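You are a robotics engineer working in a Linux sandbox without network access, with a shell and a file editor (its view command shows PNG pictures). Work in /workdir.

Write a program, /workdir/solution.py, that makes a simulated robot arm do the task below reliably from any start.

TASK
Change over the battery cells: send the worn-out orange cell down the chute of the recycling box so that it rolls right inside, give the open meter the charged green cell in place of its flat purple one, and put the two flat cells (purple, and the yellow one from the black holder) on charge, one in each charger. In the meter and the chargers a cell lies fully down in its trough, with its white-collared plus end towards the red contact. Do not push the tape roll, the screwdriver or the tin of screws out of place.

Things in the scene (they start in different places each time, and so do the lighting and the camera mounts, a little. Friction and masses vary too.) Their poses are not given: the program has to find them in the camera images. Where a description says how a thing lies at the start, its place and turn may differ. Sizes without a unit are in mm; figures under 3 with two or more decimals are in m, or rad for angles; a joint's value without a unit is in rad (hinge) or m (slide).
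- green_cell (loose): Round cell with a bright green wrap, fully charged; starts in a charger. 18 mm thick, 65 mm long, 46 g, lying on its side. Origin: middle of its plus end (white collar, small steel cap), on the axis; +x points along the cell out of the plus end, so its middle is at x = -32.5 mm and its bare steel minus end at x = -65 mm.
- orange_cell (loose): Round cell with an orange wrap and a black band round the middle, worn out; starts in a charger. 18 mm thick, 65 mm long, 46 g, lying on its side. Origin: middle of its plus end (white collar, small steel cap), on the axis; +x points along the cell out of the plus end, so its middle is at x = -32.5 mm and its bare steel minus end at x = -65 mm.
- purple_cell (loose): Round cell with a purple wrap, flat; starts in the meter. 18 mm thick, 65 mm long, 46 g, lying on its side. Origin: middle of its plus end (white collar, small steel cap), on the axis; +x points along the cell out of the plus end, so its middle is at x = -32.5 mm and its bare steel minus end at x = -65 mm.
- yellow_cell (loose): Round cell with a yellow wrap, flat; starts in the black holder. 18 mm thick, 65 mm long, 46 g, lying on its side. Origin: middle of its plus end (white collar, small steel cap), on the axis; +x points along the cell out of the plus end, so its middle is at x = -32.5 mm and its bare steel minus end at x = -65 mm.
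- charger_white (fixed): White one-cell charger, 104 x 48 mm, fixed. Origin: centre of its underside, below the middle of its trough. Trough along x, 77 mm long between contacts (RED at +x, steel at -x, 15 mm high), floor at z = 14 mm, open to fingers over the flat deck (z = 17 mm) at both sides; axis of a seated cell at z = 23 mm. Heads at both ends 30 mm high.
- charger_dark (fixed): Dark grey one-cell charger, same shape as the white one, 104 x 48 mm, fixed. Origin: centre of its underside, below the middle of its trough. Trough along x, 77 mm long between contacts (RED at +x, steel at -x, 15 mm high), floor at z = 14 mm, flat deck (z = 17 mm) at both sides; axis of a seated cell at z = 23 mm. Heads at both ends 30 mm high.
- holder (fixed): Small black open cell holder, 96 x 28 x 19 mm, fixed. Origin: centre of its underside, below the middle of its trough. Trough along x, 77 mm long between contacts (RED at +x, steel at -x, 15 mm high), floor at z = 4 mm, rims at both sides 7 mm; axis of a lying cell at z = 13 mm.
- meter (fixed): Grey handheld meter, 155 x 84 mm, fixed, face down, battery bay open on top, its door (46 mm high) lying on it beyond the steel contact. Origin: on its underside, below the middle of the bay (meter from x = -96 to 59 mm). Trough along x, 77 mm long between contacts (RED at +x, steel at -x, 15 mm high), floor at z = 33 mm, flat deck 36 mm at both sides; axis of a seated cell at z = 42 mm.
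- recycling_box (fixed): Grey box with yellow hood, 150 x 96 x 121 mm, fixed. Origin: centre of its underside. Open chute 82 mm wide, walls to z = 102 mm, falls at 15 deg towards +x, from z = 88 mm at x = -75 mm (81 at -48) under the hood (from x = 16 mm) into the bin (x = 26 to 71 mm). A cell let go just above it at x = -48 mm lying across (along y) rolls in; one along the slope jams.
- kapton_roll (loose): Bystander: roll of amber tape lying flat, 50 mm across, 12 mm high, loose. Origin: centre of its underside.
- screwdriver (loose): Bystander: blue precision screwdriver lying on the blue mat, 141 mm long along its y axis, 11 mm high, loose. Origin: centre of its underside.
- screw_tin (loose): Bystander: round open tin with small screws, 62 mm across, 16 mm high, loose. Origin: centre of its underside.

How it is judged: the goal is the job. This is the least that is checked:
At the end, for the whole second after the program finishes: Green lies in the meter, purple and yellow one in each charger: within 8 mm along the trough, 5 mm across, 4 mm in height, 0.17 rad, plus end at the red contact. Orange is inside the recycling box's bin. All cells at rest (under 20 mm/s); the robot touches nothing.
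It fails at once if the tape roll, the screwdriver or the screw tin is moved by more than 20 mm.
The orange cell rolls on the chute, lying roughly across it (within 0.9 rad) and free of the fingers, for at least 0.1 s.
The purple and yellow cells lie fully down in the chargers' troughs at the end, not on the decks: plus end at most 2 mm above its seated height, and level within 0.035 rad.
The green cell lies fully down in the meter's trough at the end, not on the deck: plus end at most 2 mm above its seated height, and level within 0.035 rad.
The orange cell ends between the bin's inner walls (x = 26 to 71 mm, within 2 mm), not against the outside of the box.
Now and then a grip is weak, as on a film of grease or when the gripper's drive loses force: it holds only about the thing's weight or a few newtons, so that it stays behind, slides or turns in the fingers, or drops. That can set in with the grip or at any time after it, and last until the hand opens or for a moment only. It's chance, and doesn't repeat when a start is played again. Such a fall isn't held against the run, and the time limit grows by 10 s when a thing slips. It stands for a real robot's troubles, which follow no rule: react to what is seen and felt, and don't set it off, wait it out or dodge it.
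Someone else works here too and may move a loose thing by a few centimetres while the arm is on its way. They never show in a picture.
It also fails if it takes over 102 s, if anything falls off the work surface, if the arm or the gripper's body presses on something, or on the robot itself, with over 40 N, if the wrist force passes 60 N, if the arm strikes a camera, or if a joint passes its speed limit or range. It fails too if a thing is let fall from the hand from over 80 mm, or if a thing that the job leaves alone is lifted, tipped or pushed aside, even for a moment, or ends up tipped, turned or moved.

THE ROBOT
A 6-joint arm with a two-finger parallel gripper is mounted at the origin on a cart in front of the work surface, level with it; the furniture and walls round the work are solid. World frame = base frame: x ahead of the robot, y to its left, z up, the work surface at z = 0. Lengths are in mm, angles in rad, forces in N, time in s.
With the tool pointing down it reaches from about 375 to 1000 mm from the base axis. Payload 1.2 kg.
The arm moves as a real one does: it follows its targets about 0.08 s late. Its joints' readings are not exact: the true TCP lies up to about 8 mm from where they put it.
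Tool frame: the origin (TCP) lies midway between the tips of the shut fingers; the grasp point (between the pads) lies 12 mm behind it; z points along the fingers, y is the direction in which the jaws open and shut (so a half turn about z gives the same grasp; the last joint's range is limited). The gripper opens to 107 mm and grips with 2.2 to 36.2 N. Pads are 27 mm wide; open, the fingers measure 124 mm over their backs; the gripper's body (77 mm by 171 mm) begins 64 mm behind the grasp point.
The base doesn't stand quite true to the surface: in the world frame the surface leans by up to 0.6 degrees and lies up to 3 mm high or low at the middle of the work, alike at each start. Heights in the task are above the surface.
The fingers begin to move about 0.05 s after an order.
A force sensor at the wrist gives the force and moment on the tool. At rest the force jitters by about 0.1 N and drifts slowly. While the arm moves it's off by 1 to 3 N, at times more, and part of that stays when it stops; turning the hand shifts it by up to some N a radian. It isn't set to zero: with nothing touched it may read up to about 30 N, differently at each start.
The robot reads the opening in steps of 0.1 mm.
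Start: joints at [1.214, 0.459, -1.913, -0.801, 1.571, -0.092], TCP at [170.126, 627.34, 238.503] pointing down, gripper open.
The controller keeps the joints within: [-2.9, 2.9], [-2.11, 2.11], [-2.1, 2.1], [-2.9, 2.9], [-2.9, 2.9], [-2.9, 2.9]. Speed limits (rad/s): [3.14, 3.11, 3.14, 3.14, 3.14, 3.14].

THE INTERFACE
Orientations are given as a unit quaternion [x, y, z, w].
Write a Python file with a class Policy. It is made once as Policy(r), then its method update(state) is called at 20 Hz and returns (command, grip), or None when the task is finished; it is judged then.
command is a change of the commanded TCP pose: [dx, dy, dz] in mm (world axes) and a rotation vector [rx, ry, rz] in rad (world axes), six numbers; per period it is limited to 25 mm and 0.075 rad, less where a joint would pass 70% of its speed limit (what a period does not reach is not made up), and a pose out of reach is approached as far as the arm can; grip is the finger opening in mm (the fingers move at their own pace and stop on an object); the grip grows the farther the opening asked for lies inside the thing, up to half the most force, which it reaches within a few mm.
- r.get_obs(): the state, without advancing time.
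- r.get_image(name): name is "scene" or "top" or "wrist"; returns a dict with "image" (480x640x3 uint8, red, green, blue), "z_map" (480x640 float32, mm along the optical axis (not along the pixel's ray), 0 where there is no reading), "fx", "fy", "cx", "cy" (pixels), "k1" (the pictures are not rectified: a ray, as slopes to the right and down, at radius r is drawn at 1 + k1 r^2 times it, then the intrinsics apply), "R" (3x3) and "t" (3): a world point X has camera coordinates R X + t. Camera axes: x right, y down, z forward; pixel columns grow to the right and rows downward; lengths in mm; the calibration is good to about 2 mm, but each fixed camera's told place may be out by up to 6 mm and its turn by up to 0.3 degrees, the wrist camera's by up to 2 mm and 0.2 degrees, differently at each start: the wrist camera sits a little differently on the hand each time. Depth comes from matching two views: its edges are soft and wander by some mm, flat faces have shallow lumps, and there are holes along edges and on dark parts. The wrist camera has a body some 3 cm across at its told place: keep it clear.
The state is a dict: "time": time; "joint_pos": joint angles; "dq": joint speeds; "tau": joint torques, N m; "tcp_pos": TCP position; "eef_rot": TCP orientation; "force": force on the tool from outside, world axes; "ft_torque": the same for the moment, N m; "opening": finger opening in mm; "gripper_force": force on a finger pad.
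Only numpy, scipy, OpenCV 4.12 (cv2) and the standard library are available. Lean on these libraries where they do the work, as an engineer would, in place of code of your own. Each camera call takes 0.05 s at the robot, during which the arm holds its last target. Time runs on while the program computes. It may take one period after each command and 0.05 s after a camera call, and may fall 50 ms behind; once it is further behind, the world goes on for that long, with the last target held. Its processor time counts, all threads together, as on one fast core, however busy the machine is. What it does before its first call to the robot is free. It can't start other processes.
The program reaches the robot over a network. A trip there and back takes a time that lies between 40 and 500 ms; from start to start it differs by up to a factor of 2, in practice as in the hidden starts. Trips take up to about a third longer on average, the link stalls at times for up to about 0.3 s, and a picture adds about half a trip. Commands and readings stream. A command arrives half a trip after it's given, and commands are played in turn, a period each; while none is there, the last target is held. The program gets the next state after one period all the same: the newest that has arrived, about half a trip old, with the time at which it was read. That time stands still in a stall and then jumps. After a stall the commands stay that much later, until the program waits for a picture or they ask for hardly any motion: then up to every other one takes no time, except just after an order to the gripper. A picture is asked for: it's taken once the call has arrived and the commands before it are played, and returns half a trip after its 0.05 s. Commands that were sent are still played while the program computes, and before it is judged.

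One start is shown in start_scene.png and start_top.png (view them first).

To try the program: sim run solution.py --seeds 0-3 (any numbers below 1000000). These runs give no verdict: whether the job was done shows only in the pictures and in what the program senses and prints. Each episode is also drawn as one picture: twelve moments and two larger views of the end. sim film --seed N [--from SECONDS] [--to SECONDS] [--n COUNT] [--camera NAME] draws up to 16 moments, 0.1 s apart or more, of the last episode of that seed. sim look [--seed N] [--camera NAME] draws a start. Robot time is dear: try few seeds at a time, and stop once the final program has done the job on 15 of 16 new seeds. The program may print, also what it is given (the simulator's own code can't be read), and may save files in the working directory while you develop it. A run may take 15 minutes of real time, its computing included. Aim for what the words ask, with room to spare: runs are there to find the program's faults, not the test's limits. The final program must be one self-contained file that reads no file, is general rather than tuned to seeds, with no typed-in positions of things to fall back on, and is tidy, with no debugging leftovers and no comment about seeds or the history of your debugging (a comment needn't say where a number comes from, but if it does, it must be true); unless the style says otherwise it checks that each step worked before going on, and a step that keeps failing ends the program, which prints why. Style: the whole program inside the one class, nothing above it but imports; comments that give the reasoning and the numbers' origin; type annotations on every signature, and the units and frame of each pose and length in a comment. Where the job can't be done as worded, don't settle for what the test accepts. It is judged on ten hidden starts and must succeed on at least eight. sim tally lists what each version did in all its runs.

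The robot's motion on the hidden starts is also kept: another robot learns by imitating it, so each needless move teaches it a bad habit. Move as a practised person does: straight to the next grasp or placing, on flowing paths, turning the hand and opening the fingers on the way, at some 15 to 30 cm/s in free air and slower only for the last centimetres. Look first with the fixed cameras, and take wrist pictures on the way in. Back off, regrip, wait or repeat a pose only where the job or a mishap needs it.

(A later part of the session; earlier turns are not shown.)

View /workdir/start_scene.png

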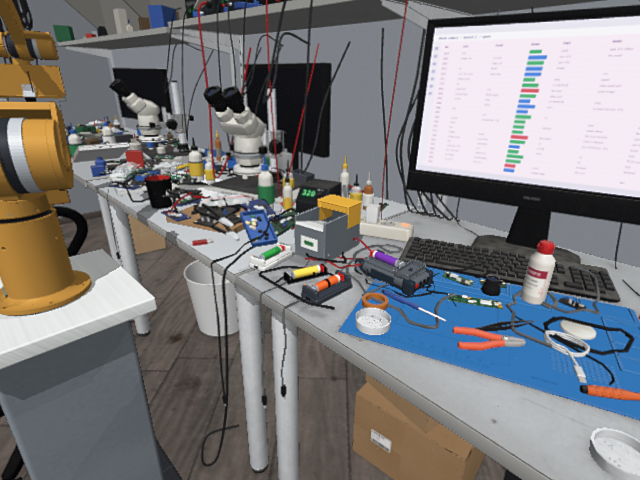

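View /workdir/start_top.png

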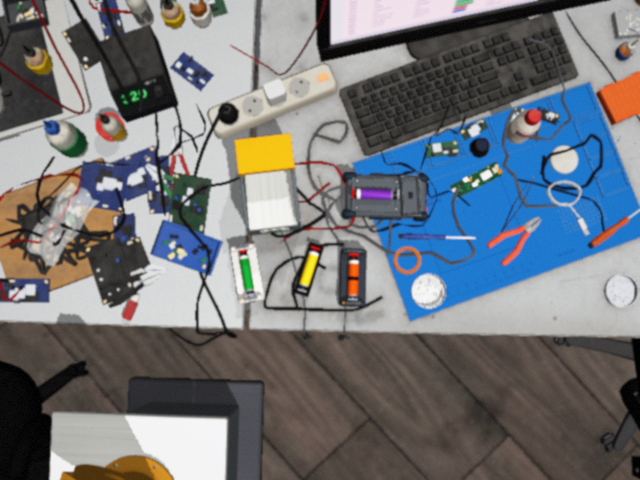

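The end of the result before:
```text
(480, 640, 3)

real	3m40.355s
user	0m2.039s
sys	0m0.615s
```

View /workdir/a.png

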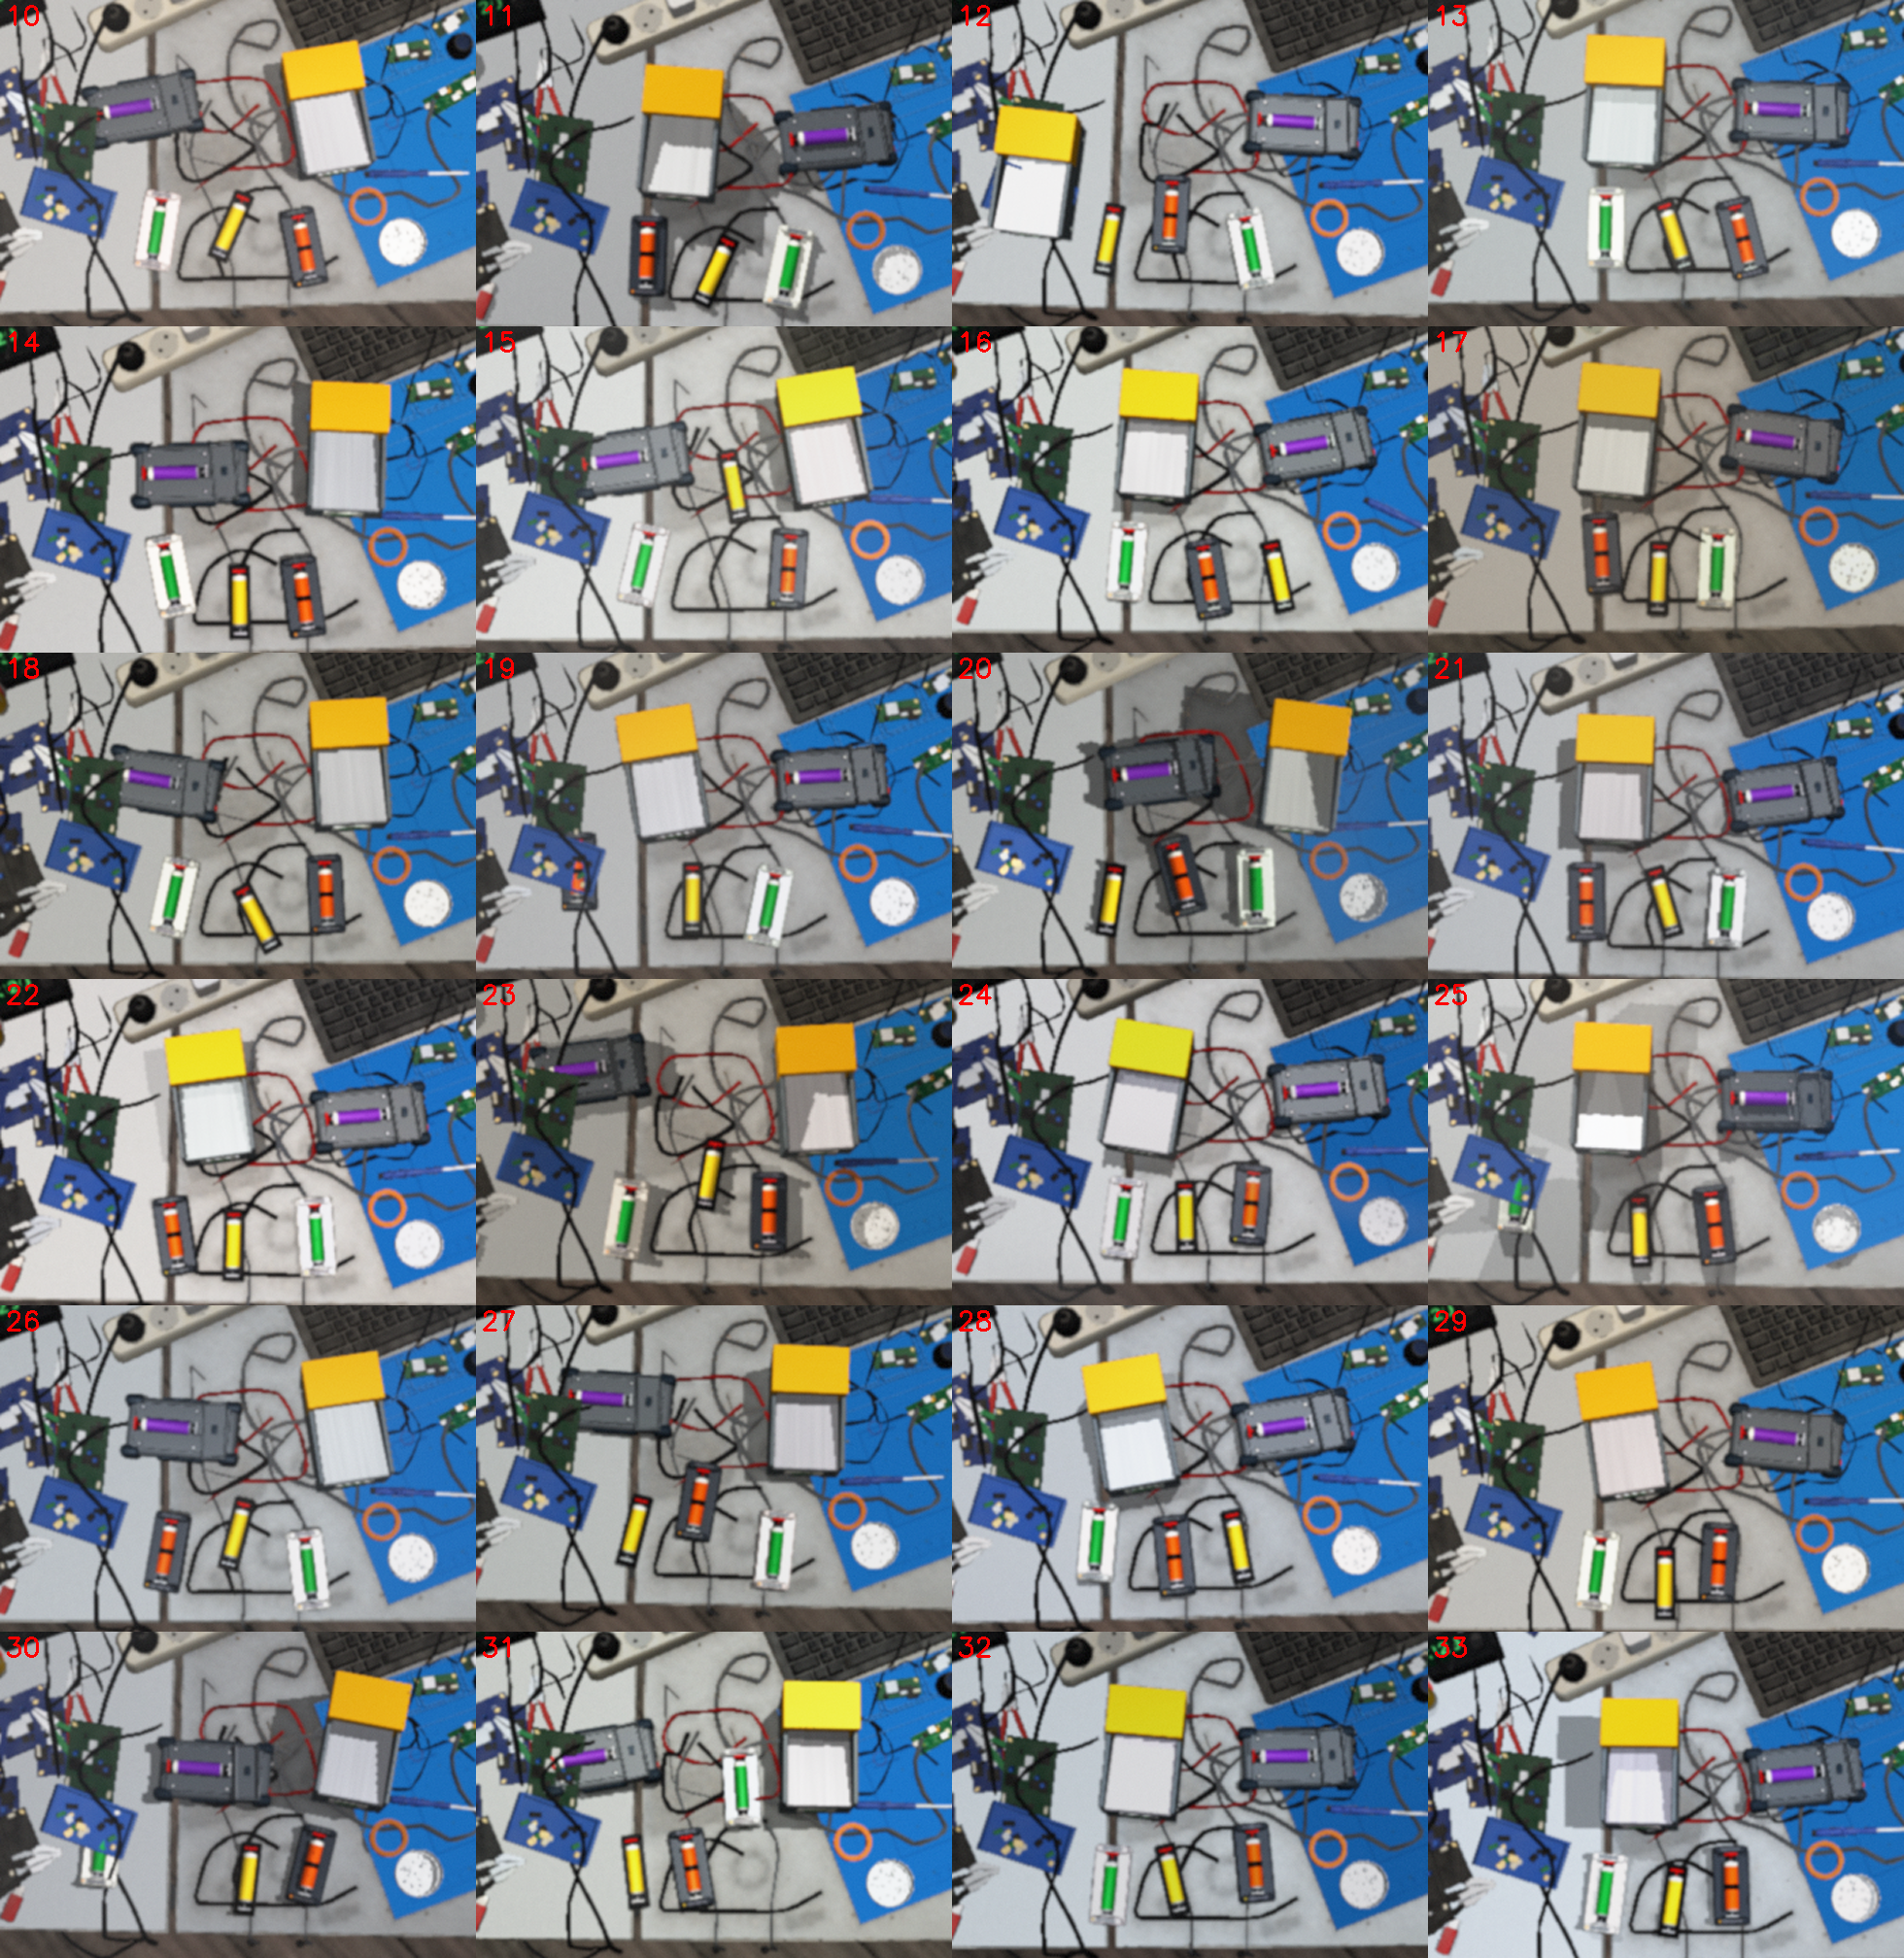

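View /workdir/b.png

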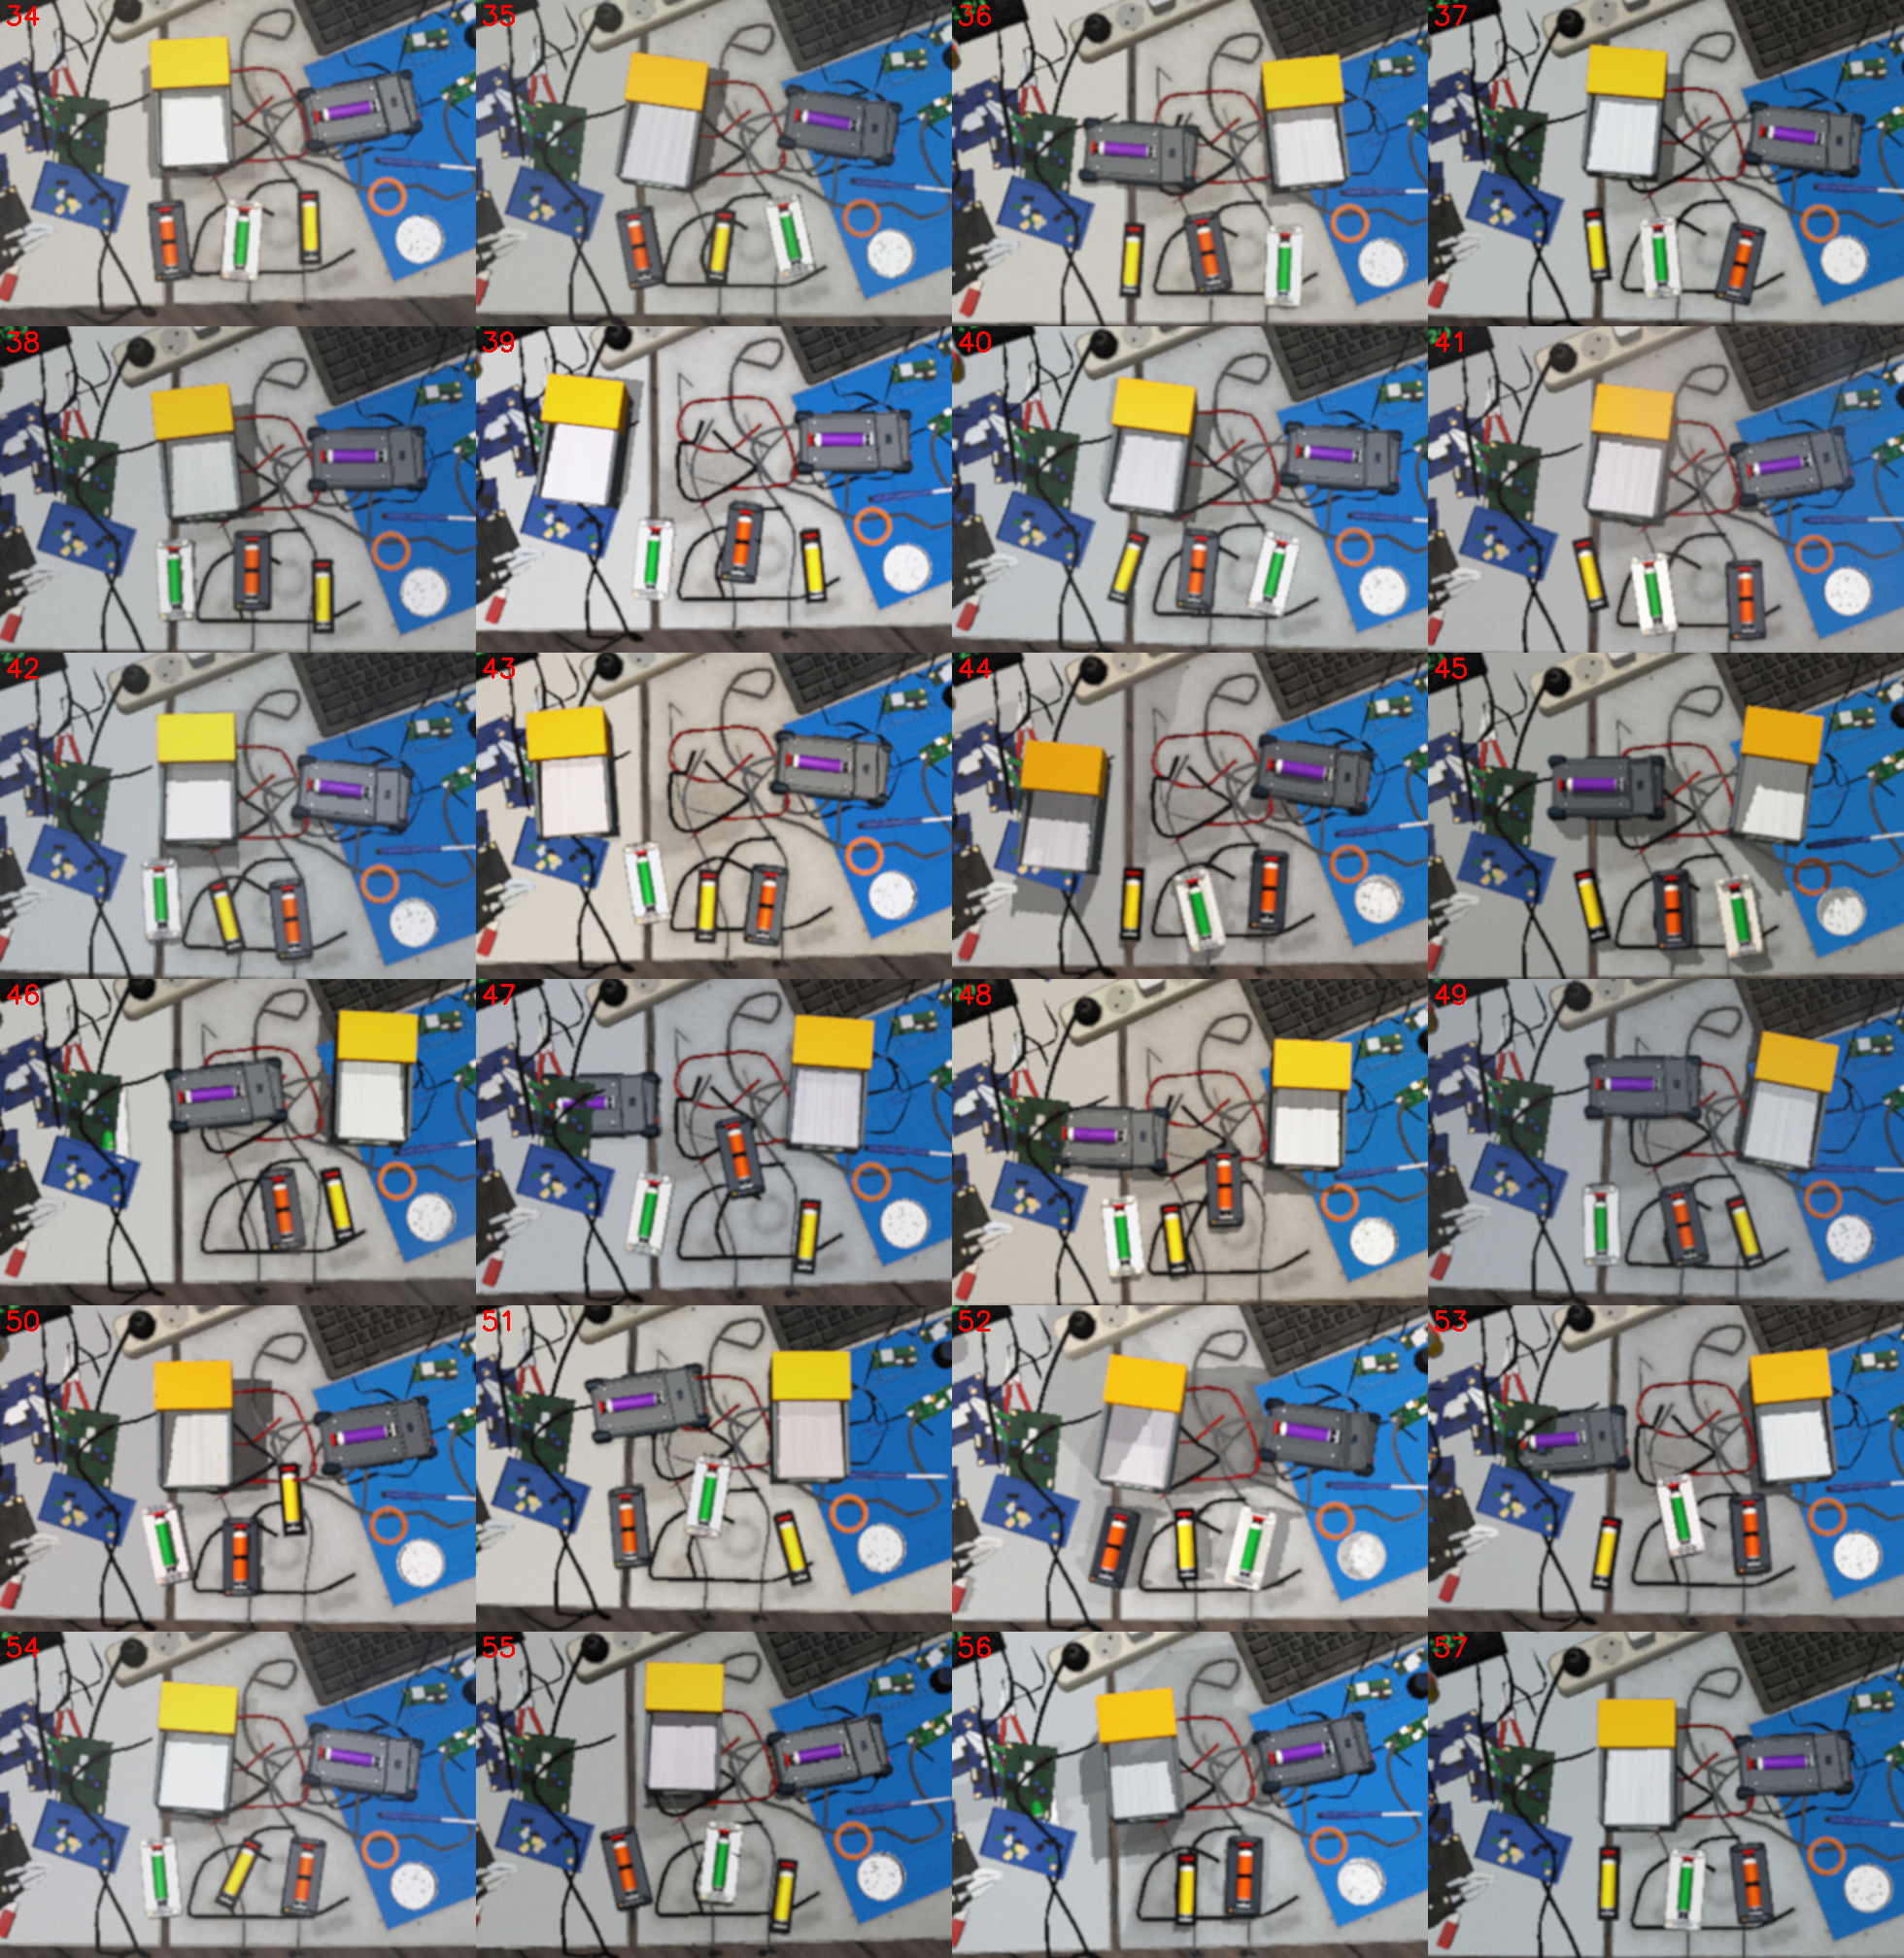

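```bash
cd /workdir; cat > u.py <<'E'
import pickle,glob,cv2,numpy as np
def caps(): return [pickle.load(open(f,'rb')) for f in sorted(glob.glob('d/cap*'),key=lambda f:int(f.split('_')[-1][:-4]))]
def rays(p):
    u,v=np.meshgrid(np.arange(640),np.arange(480))
    x=(u-p['cx'])/p['fx'];y=(v-p['cy'])/p['fy'];a,b=x,y
    for _ in range(6):
        s=1+p['k1']*(a*a+b*b);a,b=x/s,y/s
    return np.dstack([a,b,np.ones_like(a)])
def cloud(p): return (rays(p)*p['z_map'][...,None]-p['t'])@p['R']
def proj(p,X):
    c=X@p['R'].T+p['t'];a=c[...,:2]/c[...,2:];a=a*(1+p['k1']*(a*a).sum(-1,keepdims=True))
    return a*[p['fx'],p['fy']]+[p['cx'],p['cy']]
E
cat > t1.py <<'E'
from u import *
H={'green':(52,78),'orange':(4,15),'purple':(128,148),'yellow':(20,34)}
for i,d in enumerate(caps()):
    p=d['top'];X=cloud(p);hsv=cv2.cvtColor(p['image'],cv2.COLOR_RGB2HSV)
    print('seed',i)
    for n,(a,b) in H.items():
        m=((hsv[...,0]>=a)&(hsv[...,0]<=b)&(hsv[...,1]>130)&(hsv[...,2]>80)&(p['z_map']>0)).astype(np.uint8)
        k,l=cv2.connectedComponents(cv2.dilate(m,np.ones((5,5),np.uint8)))
        for j in range(1,k):
            s=(l==j)&(m>0)
            if s.sum()<20: continue
            P=X[s];c=np.median(P,0)
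            if i>1 and i!=7 and not(-500<c[1]<50 and c[0]<750): continue
            print('  ',n,s.sum(),c.round(),np.median(hsv[s],0),(np.sqrt(np.linalg.eigvalsh(np.cov(P[:,:2].T))*12)).round())
E
python3 t1.py
```

```text
seed 0
   green 27 [718.   6.  70.] [ 64. 147. 121.] [ 3. 14.]
   green 46 [713.  26.  72.] [ 64.  150.  129.5] [10. 18.]
   green 56 [ 595. -600.    2.] [ 69. 155.  85.] [22. 46.]
   green 83 [ 574. -575.    3.] [ 69. 152.  89.] [15. 30.]
   green 241 [ 396. -176.   28.] [ 65. 214. 161.] [14. 53.]
   orange 103 [883. -81.  63.] [ 12. 202. 112.] [12. 27.]
   orange 81 [ 837. -875.   34.] [ 13. 182. 130.] [14. 25.]
   orange 1565 [ 750. -870.   21.] [ 10. 208. 223.] [64. 87.]
   orange 21 [675.  59.  27.] [  7. 177. 161.] [ 3. 20.]
   orange 2168 [442. 196.  21.] [ 15. 144. 160.] [158. 243.]
   orange 239 [ 497. -839.   10.] [  8. 201. 193.] [11. 81.]
   orange 298 [486.  91.  25.] [ 15. 150. 168.] [54. 74.]
   orange 311 [ 479. -661.    9.] [  6. 188. 229.] [57. 72.]
   orange 211 [ 439. -472.    8.] [ 12. 178. 197.] [53. 55.]
   orange 321 [ 369. -382.   24.] [  9. 237. 228.] [19. 58.]
   purple 266 [ 549. -414.   43.] [139. 179. 164.] [17. 51.]
   yellow 171 [868. -36.  32.] [ 22. 222. 124.] [29. 39.]
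   yellow 257 [775. 199.  55.] [ 22. 221. 107.] [39. 44.]
   yellow 97 [650.  56.  30.] [ 21. 212.  92.] [10. 25.]
   yellow 1867 [ 593. -227.  119.] [ 23. 230. 243.] [58. 89.]
   yellow 365 [ 388. -287.   15.] [ 25. 221. 235.] [20. 55.]
seed 1
   green 69 [722.  16.  74.] [ 66. 152. 126.] [17. 22.]
   green 39 [ 602. -609.    7.] [ 71. 150.  84.] [25. 47.]
   green 72 [ 580. -583.    5.] [ 70. 155.  86.] [15. 28.]
   green 232 [ 443. -290.   30.] [ 66.  205.  167.5] [13. 52.]
   orange 112 [889. -90.  70.] [ 13. 195. 112.] [22. 27.]
   orange 30 [ 849. -883.   29.] [ 13. 171. 133.] [ 6. 19.]
   orange 844 [ 752. -862.   24.] [ 10. 207. 213.] [41. 73.]
   orange 1577 [475. 213.  22.] [ 15. 137. 160.] [187. 230.]
   orange 188 [500.  79.  24.] [ 15. 140. 171.] [47. 64.]
   orange 200 [ 498. -842.   15.] [  8. 197. 188.] [10. 65.]
   orange 291 [ 484. -668.   12.] [  6. 181. 226.] [57. 70.]
   orange 31 [462.  89.  44.] [ 15. 140. 142.] [ 9. 41.]
   orange 198 [ 442. -471.   11.] [ 12.  173.5 191. ] [52. 54.]
   orange 317 [ 405. -382.   29.] [  9. 230. 229.] [18. 56.]
   purple 276 [ 563. -436.   48.] [137. 180. 172.] [18. 52.]
   yellow 58 [894.  21. 123.] [ 22. 226. 156.] [11. 18.]
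   yellow 191 [876. -43.  30.] [ 23. 213. 119.] [20. 42.]
   yellow 266 [779. 191.  59.] [ 23. 214. 102.] [28. 42.]
   yellow 104 [659.  48.  33.] [ 21. 204. 101.] [ 9. 28.]
   yellow 1987 [ 591. -111.  120.] [ 24. 215. 245.] [ 60. 100.]
   yellow 362 [ 392. -189.   15.] [ 25.  211.5 234. ] [21. 55.]
seed 2
   green 53 [720.  20.  81.] [ 66. 152. 123.] [11. 21.]
   green 230 [ 437. -278.   37.] [ 66.  207.  178.5] [13. 52.]
   orange 184 [ 448. -473.   16.] [ 11.  171.5 194. ] [51. 56.]
   orange 316 [ 398. -374.   28.] [  9.  231.  231.5] [20. 57.]
   purple 93 [ 562. -131.   54.] [138. 181. 171.] [15. 20.]
   yellow 1798 [ 603. -425.  123.] [ 23. 233. 243.] [59. 92.]
   yellow 339 [ 398. -192.   22.] [ 26. 213. 237.] [21. 55.]
seed 3
   green 22 [717.  -6.  83.] [ 65.  146.5 134. ] [ 3. 17.]
   green 49 [717.  19.  67.] [ 65. 153. 137.] [11. 19.]
   green 22 [578. -42.  26.] [ 69.  141.5 105.5] [ 5. 18.]
   green 22 [556. -43.  29.] [ 70. 134. 109.] [ 4. 20.]
   green 224 [ 410. -185.   22.] [ 66. 204. 186.] [13. 53.]
   orange 224 [ 441. -475.    3.] [ 12.  175.  225.5] [51. 55.]
   orange 277 [ 397. -291.   20.] [ 11. 226. 227.] [18. 57.]
   purple 207 [ 583. -126.   38.] [139. 177. 189.] [16. 49.]
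   yellow 1813 [ 601. -421.  110.] [ 29. 212. 233.] [63. 90.]
   yellow 347 [ 398. -372.   10.] [ 28. 207. 230.] [21. 54.]
seed 4
   green 81 [717.  10.  75.] [ 67. 151. 123.] [20. 39.]
   green 209 [ 387. -200.   19.] [ 66. 193. 176.] [12. 52.]
   orange 197 [ 445. -484.    8.] [ 12. 169. 207.] [51. 56.]
   orange 283 [ 380. -367.   26.] [ 10. 218. 232.] [17. 57.]
   purple 256 [ 556. -435.   38.] [137.  173.5 180. ] [16. 53.]
   yellow 93 [655.  45.  28.] [ 21. 202.  90.] [ 8. 26.]
   yellow 1865 [ 600. -228.  115.] [ 25. 204. 248.] [60. 92.]
   yellow 341 [ 369. -282.   16.] [ 26. 200. 236.] [20. 55.]
seed 5
   green 71 [713.  20.  64.] [ 66. 157. 131.] [13. 23.]
   green 20 [574. -41.  25.] [ 69.  140.5 108. ] [ 4. 15.]
   green 23 [553. -40.  26.] [ 69. 134. 112.] [ 4. 20.]
   green 237 [ 491. -283.   20.] [ 66. 211. 187.] [14. 53.]
   orange 218 [ 436. -477.    3.] [ 12.  171.5 221. ] [53. 54.]
   orange 296 [ 405. -188.   18.] [ 11. 230. 231.] [18. 56.]
   purple 139 [ 548. -130.   37.] [137. 181. 183.] [17. 24.]
   yellow 2057 [ 596. -415.  107.] [ 28. 218. 235.] [63. 96.]
   yellow 365 [ 383. -343.    9.] [ 28. 209. 233.] [21. 54.]
seed 6
   green 91 [715.   9.  81.] [ 67. 152. 114.] [18. 36.]
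   green 221 [ 401. -305.   23.] [ 65. 178. 168.] [13. 53.]
   orange 186 [ 447. -480.    7.] [ 11. 156. 197.] [53. 54.]
   orange 265 [ 377. -383.   22.] [  9. 201. 209.] [17. 56.]
   purple 135 [ 573. -136.   40.] [136. 169. 170.] [16. 29.]
   yellow 1902 [ 597. -418.  115.] [ 29. 187. 216.] [63. 95.]
   yellow 318 [ 402. -196.   13.] [ 27.  186.  212.5] [18. 53.]
seed 7
   green 88 [718.  17.  74.] [ 66.  156.  109.5] [22. 41.]
   green 53 [ 583. -589.   -7.] [ 70. 150.  87.] [15. 20.]
   green 22 [581. -40.  22.] [ 68. 137.  95.] [ 5. 13.]
   green 73 [501. -87.  28.] [ 66. 201. 142.] [12. 18.]
   orange 82 [889. -85.  65.] [ 12. 203.  96.] [12. 24.]
   orange 77 [ 850. -883.   30.] [ 12. 177. 115.] [11. 22.]
   orange 1727 [ 765. -891.   15.] [  9. 209. 197.] [68. 98.]
   orange 622 [563. 182.  11.] [ 15. 137. 129.] [ 36. 123.]
   orange 223 [ 504. -850.    3.] [  8. 199. 164.] [10. 81.]
   orange 401 [499.  85.  11.] [ 15. 144. 144.] [45. 53.]
   orange 288 [ 486. -672.   -0.] [  5. 186. 215.] [58. 71.]
   orange 225 [ 447. -481.   -2.] [ 12. 176. 186.] [53. 55.]
   orange 21 [463. 220.  30.] [ 14. 152. 104.] [10. 13.]
   orange 49 [457.  93.  29.] [ 15. 143. 123.] [11. 35.]
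   orange 1010 [407. 148.  12.] [ 15. 136. 137.] [ 55. 146.]
   orange 288 [ 400. -389.   18.] [ 10. 230. 210.] [18. 57.]
   purple 275 [ 556. -433.   37.] [137. 182. 164.] [16. 53.]
   yellow 100 [877. -37.  35.] [ 23.  219.5 121. ] [23. 41.]
   yellow 130 [784. 201.  51.] [ 23.  209.5 111. ] [36. 51.]
   yellow 1943 [ 608. -207.  110.] [ 25. 217. 226.] [62. 93.]
   yellow 357 [ 404. -299.    6.] [ 26. 212. 212.] [20. 55.]
seed 8
   green 127 [714.  14.  76.] [ 64. 149. 123.] [21. 48.]
   green 23 [577. -44.  31.] [ 70. 141. 112.] [ 5. 15.]
   green 22 [556. -44.  35.] [ 70. 134. 115.] [ 4. 20.]
   green 238 [ 395. -317.   26.] [ 65.  198.5 197. ] [14. 53.]
   orange 229 [ 441. -478.    8.] [ 12. 175. 230.] [52. 55.]
   orange 246 [ 405. -140.   25.] [ 11. 224. 233.] [17. 56.]
   purple 250 [ 552. -437.   45.] [141.  175.  184.5] [15. 50.]
   yellow 1836 [ 602. -231.  116.] [ 29. 213. 237.] [59. 91.]
   yellow 353 [ 377. -392.   13.] [ 28. 207. 236.] [20. 55.]
seed 9
   green 61 [723.  20.  73.] [ 66. 156. 116.] [13. 30.]
   green 32 [583. -40.  34.] [ 68.  135.5 112. ] [13. 39.]
   green 229 [ 389. -377.   29.] [ 66. 204. 181.] [14. 52.]
   orange 211 [ 447. -475.   13.] [ 12. 175. 216.] [51. 54.]
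   orange 286 [ 390. -288.   28.] [ 10.  226.  233.5] [18. 57.]
   purple 263 [ 574. -180.   46.] [138. 176. 188.] [15. 52.]
   yellow 1870 [ 602. -410.  119.] [ 29. 197. 240.] [63. 94.]
   yellow 347 [ 416. -191.   18.] [ 27. 208. 235.] [20. 54.]
```

```bash
cd /workdir; cat > ex.py <<'E'
import numpy as np, cv2, pickle, os, sys
from scipy.spatial.transform import Rotation as Rot
sys.path.insert(0,'/workdir')
class Policy:
    def __init__(s, r):
        s.r=r; s.st=r.get_obs()
        s.p=s.st['tcp_pos'].copy(); s.R=Rot.from_quat(s.st['eef_rot']); s.g=107
        s.log=[]; s.pics=[]
        s.gen=s.run()
    def update(s, st):
        s.st=st; s.log.append((st,s.p.copy()))
        return next(s.gen,None)
    def down(s,yaw): return Rot.from_euler('z',yaw)*Rot.from_euler('x',np.pi)
    def go(s,p,R,v=250,arc=False):
        p0,R0=s.p.copy(),s.R; rv=(R*R0.inv()).as_rotvec(); p=np.array(p,float)
        n=int(max(np.linalg.norm(p-p0)/v*1.5,np.linalg.norm(rv)/1.2*1.5,.4)*20)
        for i in range(1,n+1):
            u=i/n;u=u*u*(3-2*u); q=p0+(p-p0)*u
            if arc:
                a=np.arctan2(p0[1],p0[0])*(1-u)+u*np.arctan2(p[1],p[0]); rr=np.hypot(*p0[:2])*(1-u)+u*np.hypot(*p[:2]); q[:2]=rr*np.cos(a),rr*np.sin(a)
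            Q=Rot.from_rotvec(rv*u)*R0
            c=np.r_[q-s.p,(Q*s.R.inv()).as_rotvec()]; s.p,s.R=q,Q
            yield c,s.g
    def wait(s,n):
        for _ in range(n): yield np.zeros(6),s.g
    def pic(s,tag,cam='wrist'):
        p=s.r.get_image(cam); p['tag']=tag; p['cmd']=(s.p.copy(),s.R.as_quat()); p['obs']=s.r.get_obs(); s.pics.append(p); return p
    def run(s):
        from u import cloud
        p=s.pic('top','top'); s.pic('scene','scene'); X=cloud(p); hsv=cv2.cvtColor(p['image'],cv2.COLOR_RGB2HSV)
        H={'green':(52,78,0,45),'orange':(4,15,15,45),'purple':(128,148,20,70),'yellow':(20,34,0,40),'hood':(20,34,95,140)}
        C={}
        for n,(a,b,z0,z1) in H.items():
            m=((hsv[...,0]>=a)&(hsv[...,0]<=b)&(hsv[...,1]>165)&(hsv[...,2]>110)&(X[...,2]>z0)&(X[...,2]<z1)&(X[...,0]<660)&(X[...,1]<0)&(X[...,1]>(-445 if n=='orange' else -520))).astype(np.uint8)
            k,l=cv2.connectedComponents(cv2.dilate(m,np.ones((7,7),np.uint8)))
            j=1+np.argmax([((l==j)&(m>0)).sum() for j in range(1,k)])
            C[n]=X[(l==j)&(m>0)].mean(0); print(n,C[n])
        s.g=36
        first=True
        for n,z,yaw in (('green',18,0),('orange',18,0),('yellow',8,0),('hood',95,np.pi/2),('purple',37,np.pi/2)):
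            c=C[n].copy()
            if n=='hood': c[0]-=95
            yield from s.go([c[0],c[1],150],s.down(yaw),arc=first); first=False
            yield from s.wait(4)
            s.pic(n+'150')
            if n!='hood':
                yield from s.go([c[0],c[1],z+55],s.down(yaw))
                s.pic(n+'55m')
                yield from s.wait(4)
                s.pic(n+'55')
                yield from s.go([c[0],c[1],150],s.down(yaw))
        pickle.dump((s.pics,s.log),open('/workdir/d/ex_%d.pkl'%os.getpid(),'wb')); print(os.getpid())
E
for s in 0 7 2 19; do sim run ex.py --seeds $s & done; wait; ls pics d
```

```text
seed 19: stopped at 2.88 s: the arm or the gripper's body pressed on something with over 40 N (gripper body/arm wrist3 on microscope_2_c9) (2.88 s, 0.08 s of it while the program computed)
  peaks (forces smoothed over 0.04 s; joint_speed as a share of its limit): {'wrist_N': 50.98, 'joint_speed': 0.39}
  printed:
    green [ 392.32497969 -350.3984292    19.2456195 ]
    orange [433.0454167  -99.81471063  23.82394021]
    purple [ 559.11545497 -421.5924109    35.87762852]
    yellow [ 402.45751204 -249.77041147    6.38532025]
    hood [ 602.33360636 -212.80934429  108.99503058]
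seed 2: stopped at 2.71 s: the arm or the gripper's body pressed on something with over 40 N (gripper body/arm wrist3 on microscope_2_c9) (2.71 s, 0.11 s of it while the program computed)
  peaks (forces smoothed over 0.04 s; joint_speed as a share of its limit): {'wrist_N': 53.38, 'joint_speed': 0.38}
  printed:
    green [ 437.50232746 -277.93478318   37.35580081]
    orange [ 398.10726918 -374.28345129   27.79945404]
    purple [ 562.487276   -130.43107522   53.89582581]
    yellow [ 399.10942452 -191.44473138   22.147352  ]
    hood [ 602.78595384 -425.04582783  121.99950393]
seed 0: stopped at 2.70 s: the arm or the gripper's body pressed on something with over 40 N (gripper body/arm wrist3 on microscope_2_c9) (2.7 s, 0.08 s of it while the program computed)
  peaks (forces smoothed over 0.04 s; joint_speed as a share of its limit): {'wrist_N': 32.62, 'joint_speed': 0.38}
  printed:
    green [ 443.70350933 -290.14357863   30.21812597]
    orange [ 406.44246912 -382.29023564   29.07347232]
    purple [ 563.48986708 -435.24202414   48.85931585]
    yellow [ 392.04599008 -189.08764764   15.05745638]
    hood [ 589.82669351 -112.37633675  118.84308209]
seed 7: stopped at 2.80 s: the arm or the gripper's body pressed on something with over 40 N (gripper body/arm wrist3 on microscope_2_c9) (2.8 s, 0.06 s of it while the program computed)
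  peaks (forces smoothed over 0.04 s; joint_speed as a share of its limit): {'wrist_N': 41.83, 'joint_speed': 0.15}
  printed:
    green [501.53423716 -86.71961082  29.39617442]
    orange [ 401.75903443 -389.46589803   19.52095496]
    purple [ 556.24295098 -433.31662796   37.30165875]
    yellow [ 404.0961562  -300.37710952    6.51209772]
    hood [ 607.91713399 -206.25185577  109.73913046]
seed 2 drawn, picture: /workdir/pics/film_11_2.png
1 run
seed 19 drawn, picture: /workdir/pics/film_12_19.png
1 run
seed 0 drawn, picture: /workdir/pics/film_14_0.png
1 run
seed 7 drawn, picture: /workdir/pics/film_13_7.png
1 run
d:
cap0_871.pkl
cap1_872.pkl
cap2_922.pkl
cap3_925.pkl
cap4_926.pkl
cap5_928.pkl
cap6_961.pkl
cap7_964.pkl
cap8_971.pkl
cap9_975.pkl

pics:
film_11_2.png
film_12_19.png
film_13_7.png
film_14_0.png
look_1.png
look_10.png
look_11.png
look_12.png
look_13.png
look_14.png
look_15.png
look_16.png
look_17.png
look_18.png
look_19.png
look_2.png
look_20.png
look_21.png
look_22.png
look_23.png
look_24.png
look_25.png
look_26.png
look_27.png
look_28.png
look_29.png
look_3.png
look_30.png
look_31.png
look_32.png
look_33.png
look_34.png
look_35.png
look_36.png
look_37.png
look_38.png
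look_39.png
look_4.png
look_40.png
look_41.png
look_42.png
look_43.png
look_44.png
look_45.png
look_46.png
look_47.png
look_48.png
look_49.png
look_5.png
look_6.png
look_7.png
look_8.png
look_9.png
```

View /workdir/pics/film_14_0.png

```bash
cd /workdir; cat > t2.py <<'E'
from u import *
import itertools
img=np.zeros((900,700),np.float32)-50
for d in caps()[:3]:
  for n in ('top','scene','wrist'):
    p=d[n];X=cloud(p)[p['z_map']>0]
    X=X[(X[:,2]>-20)&(X[:,2]<600)]
    i=((1200-X[:,1])/2.5).astype(int);j=((X[:,0]+300)/2.5).astype(int)
    k=(i>=0)&(i<900)&(j>=0)&(j<700)
    np.maximum.at(img,(i[k],j[k]),X[k,2])
o=cv2.applyColorMap(np.clip((cv2.dilate(img,np.ones((2,2)))+50)/500*255,0,255).astype(np.uint8),cv2.COLORMAP_TURBO)
for r in (400,500,600,700): cv2.circle(o,(120,480),int(r/2.5),(255,255,255),1)
cv2.circle(o,(int(470/2.5),int((1200-627)/2.5)),5,(0,0,255),-1)
cv2.imwrite('a.png',cv2.resize(o,None,fx=1.5,fy=1.5))
E
python3 t2.py
```

View /workdir/a.png

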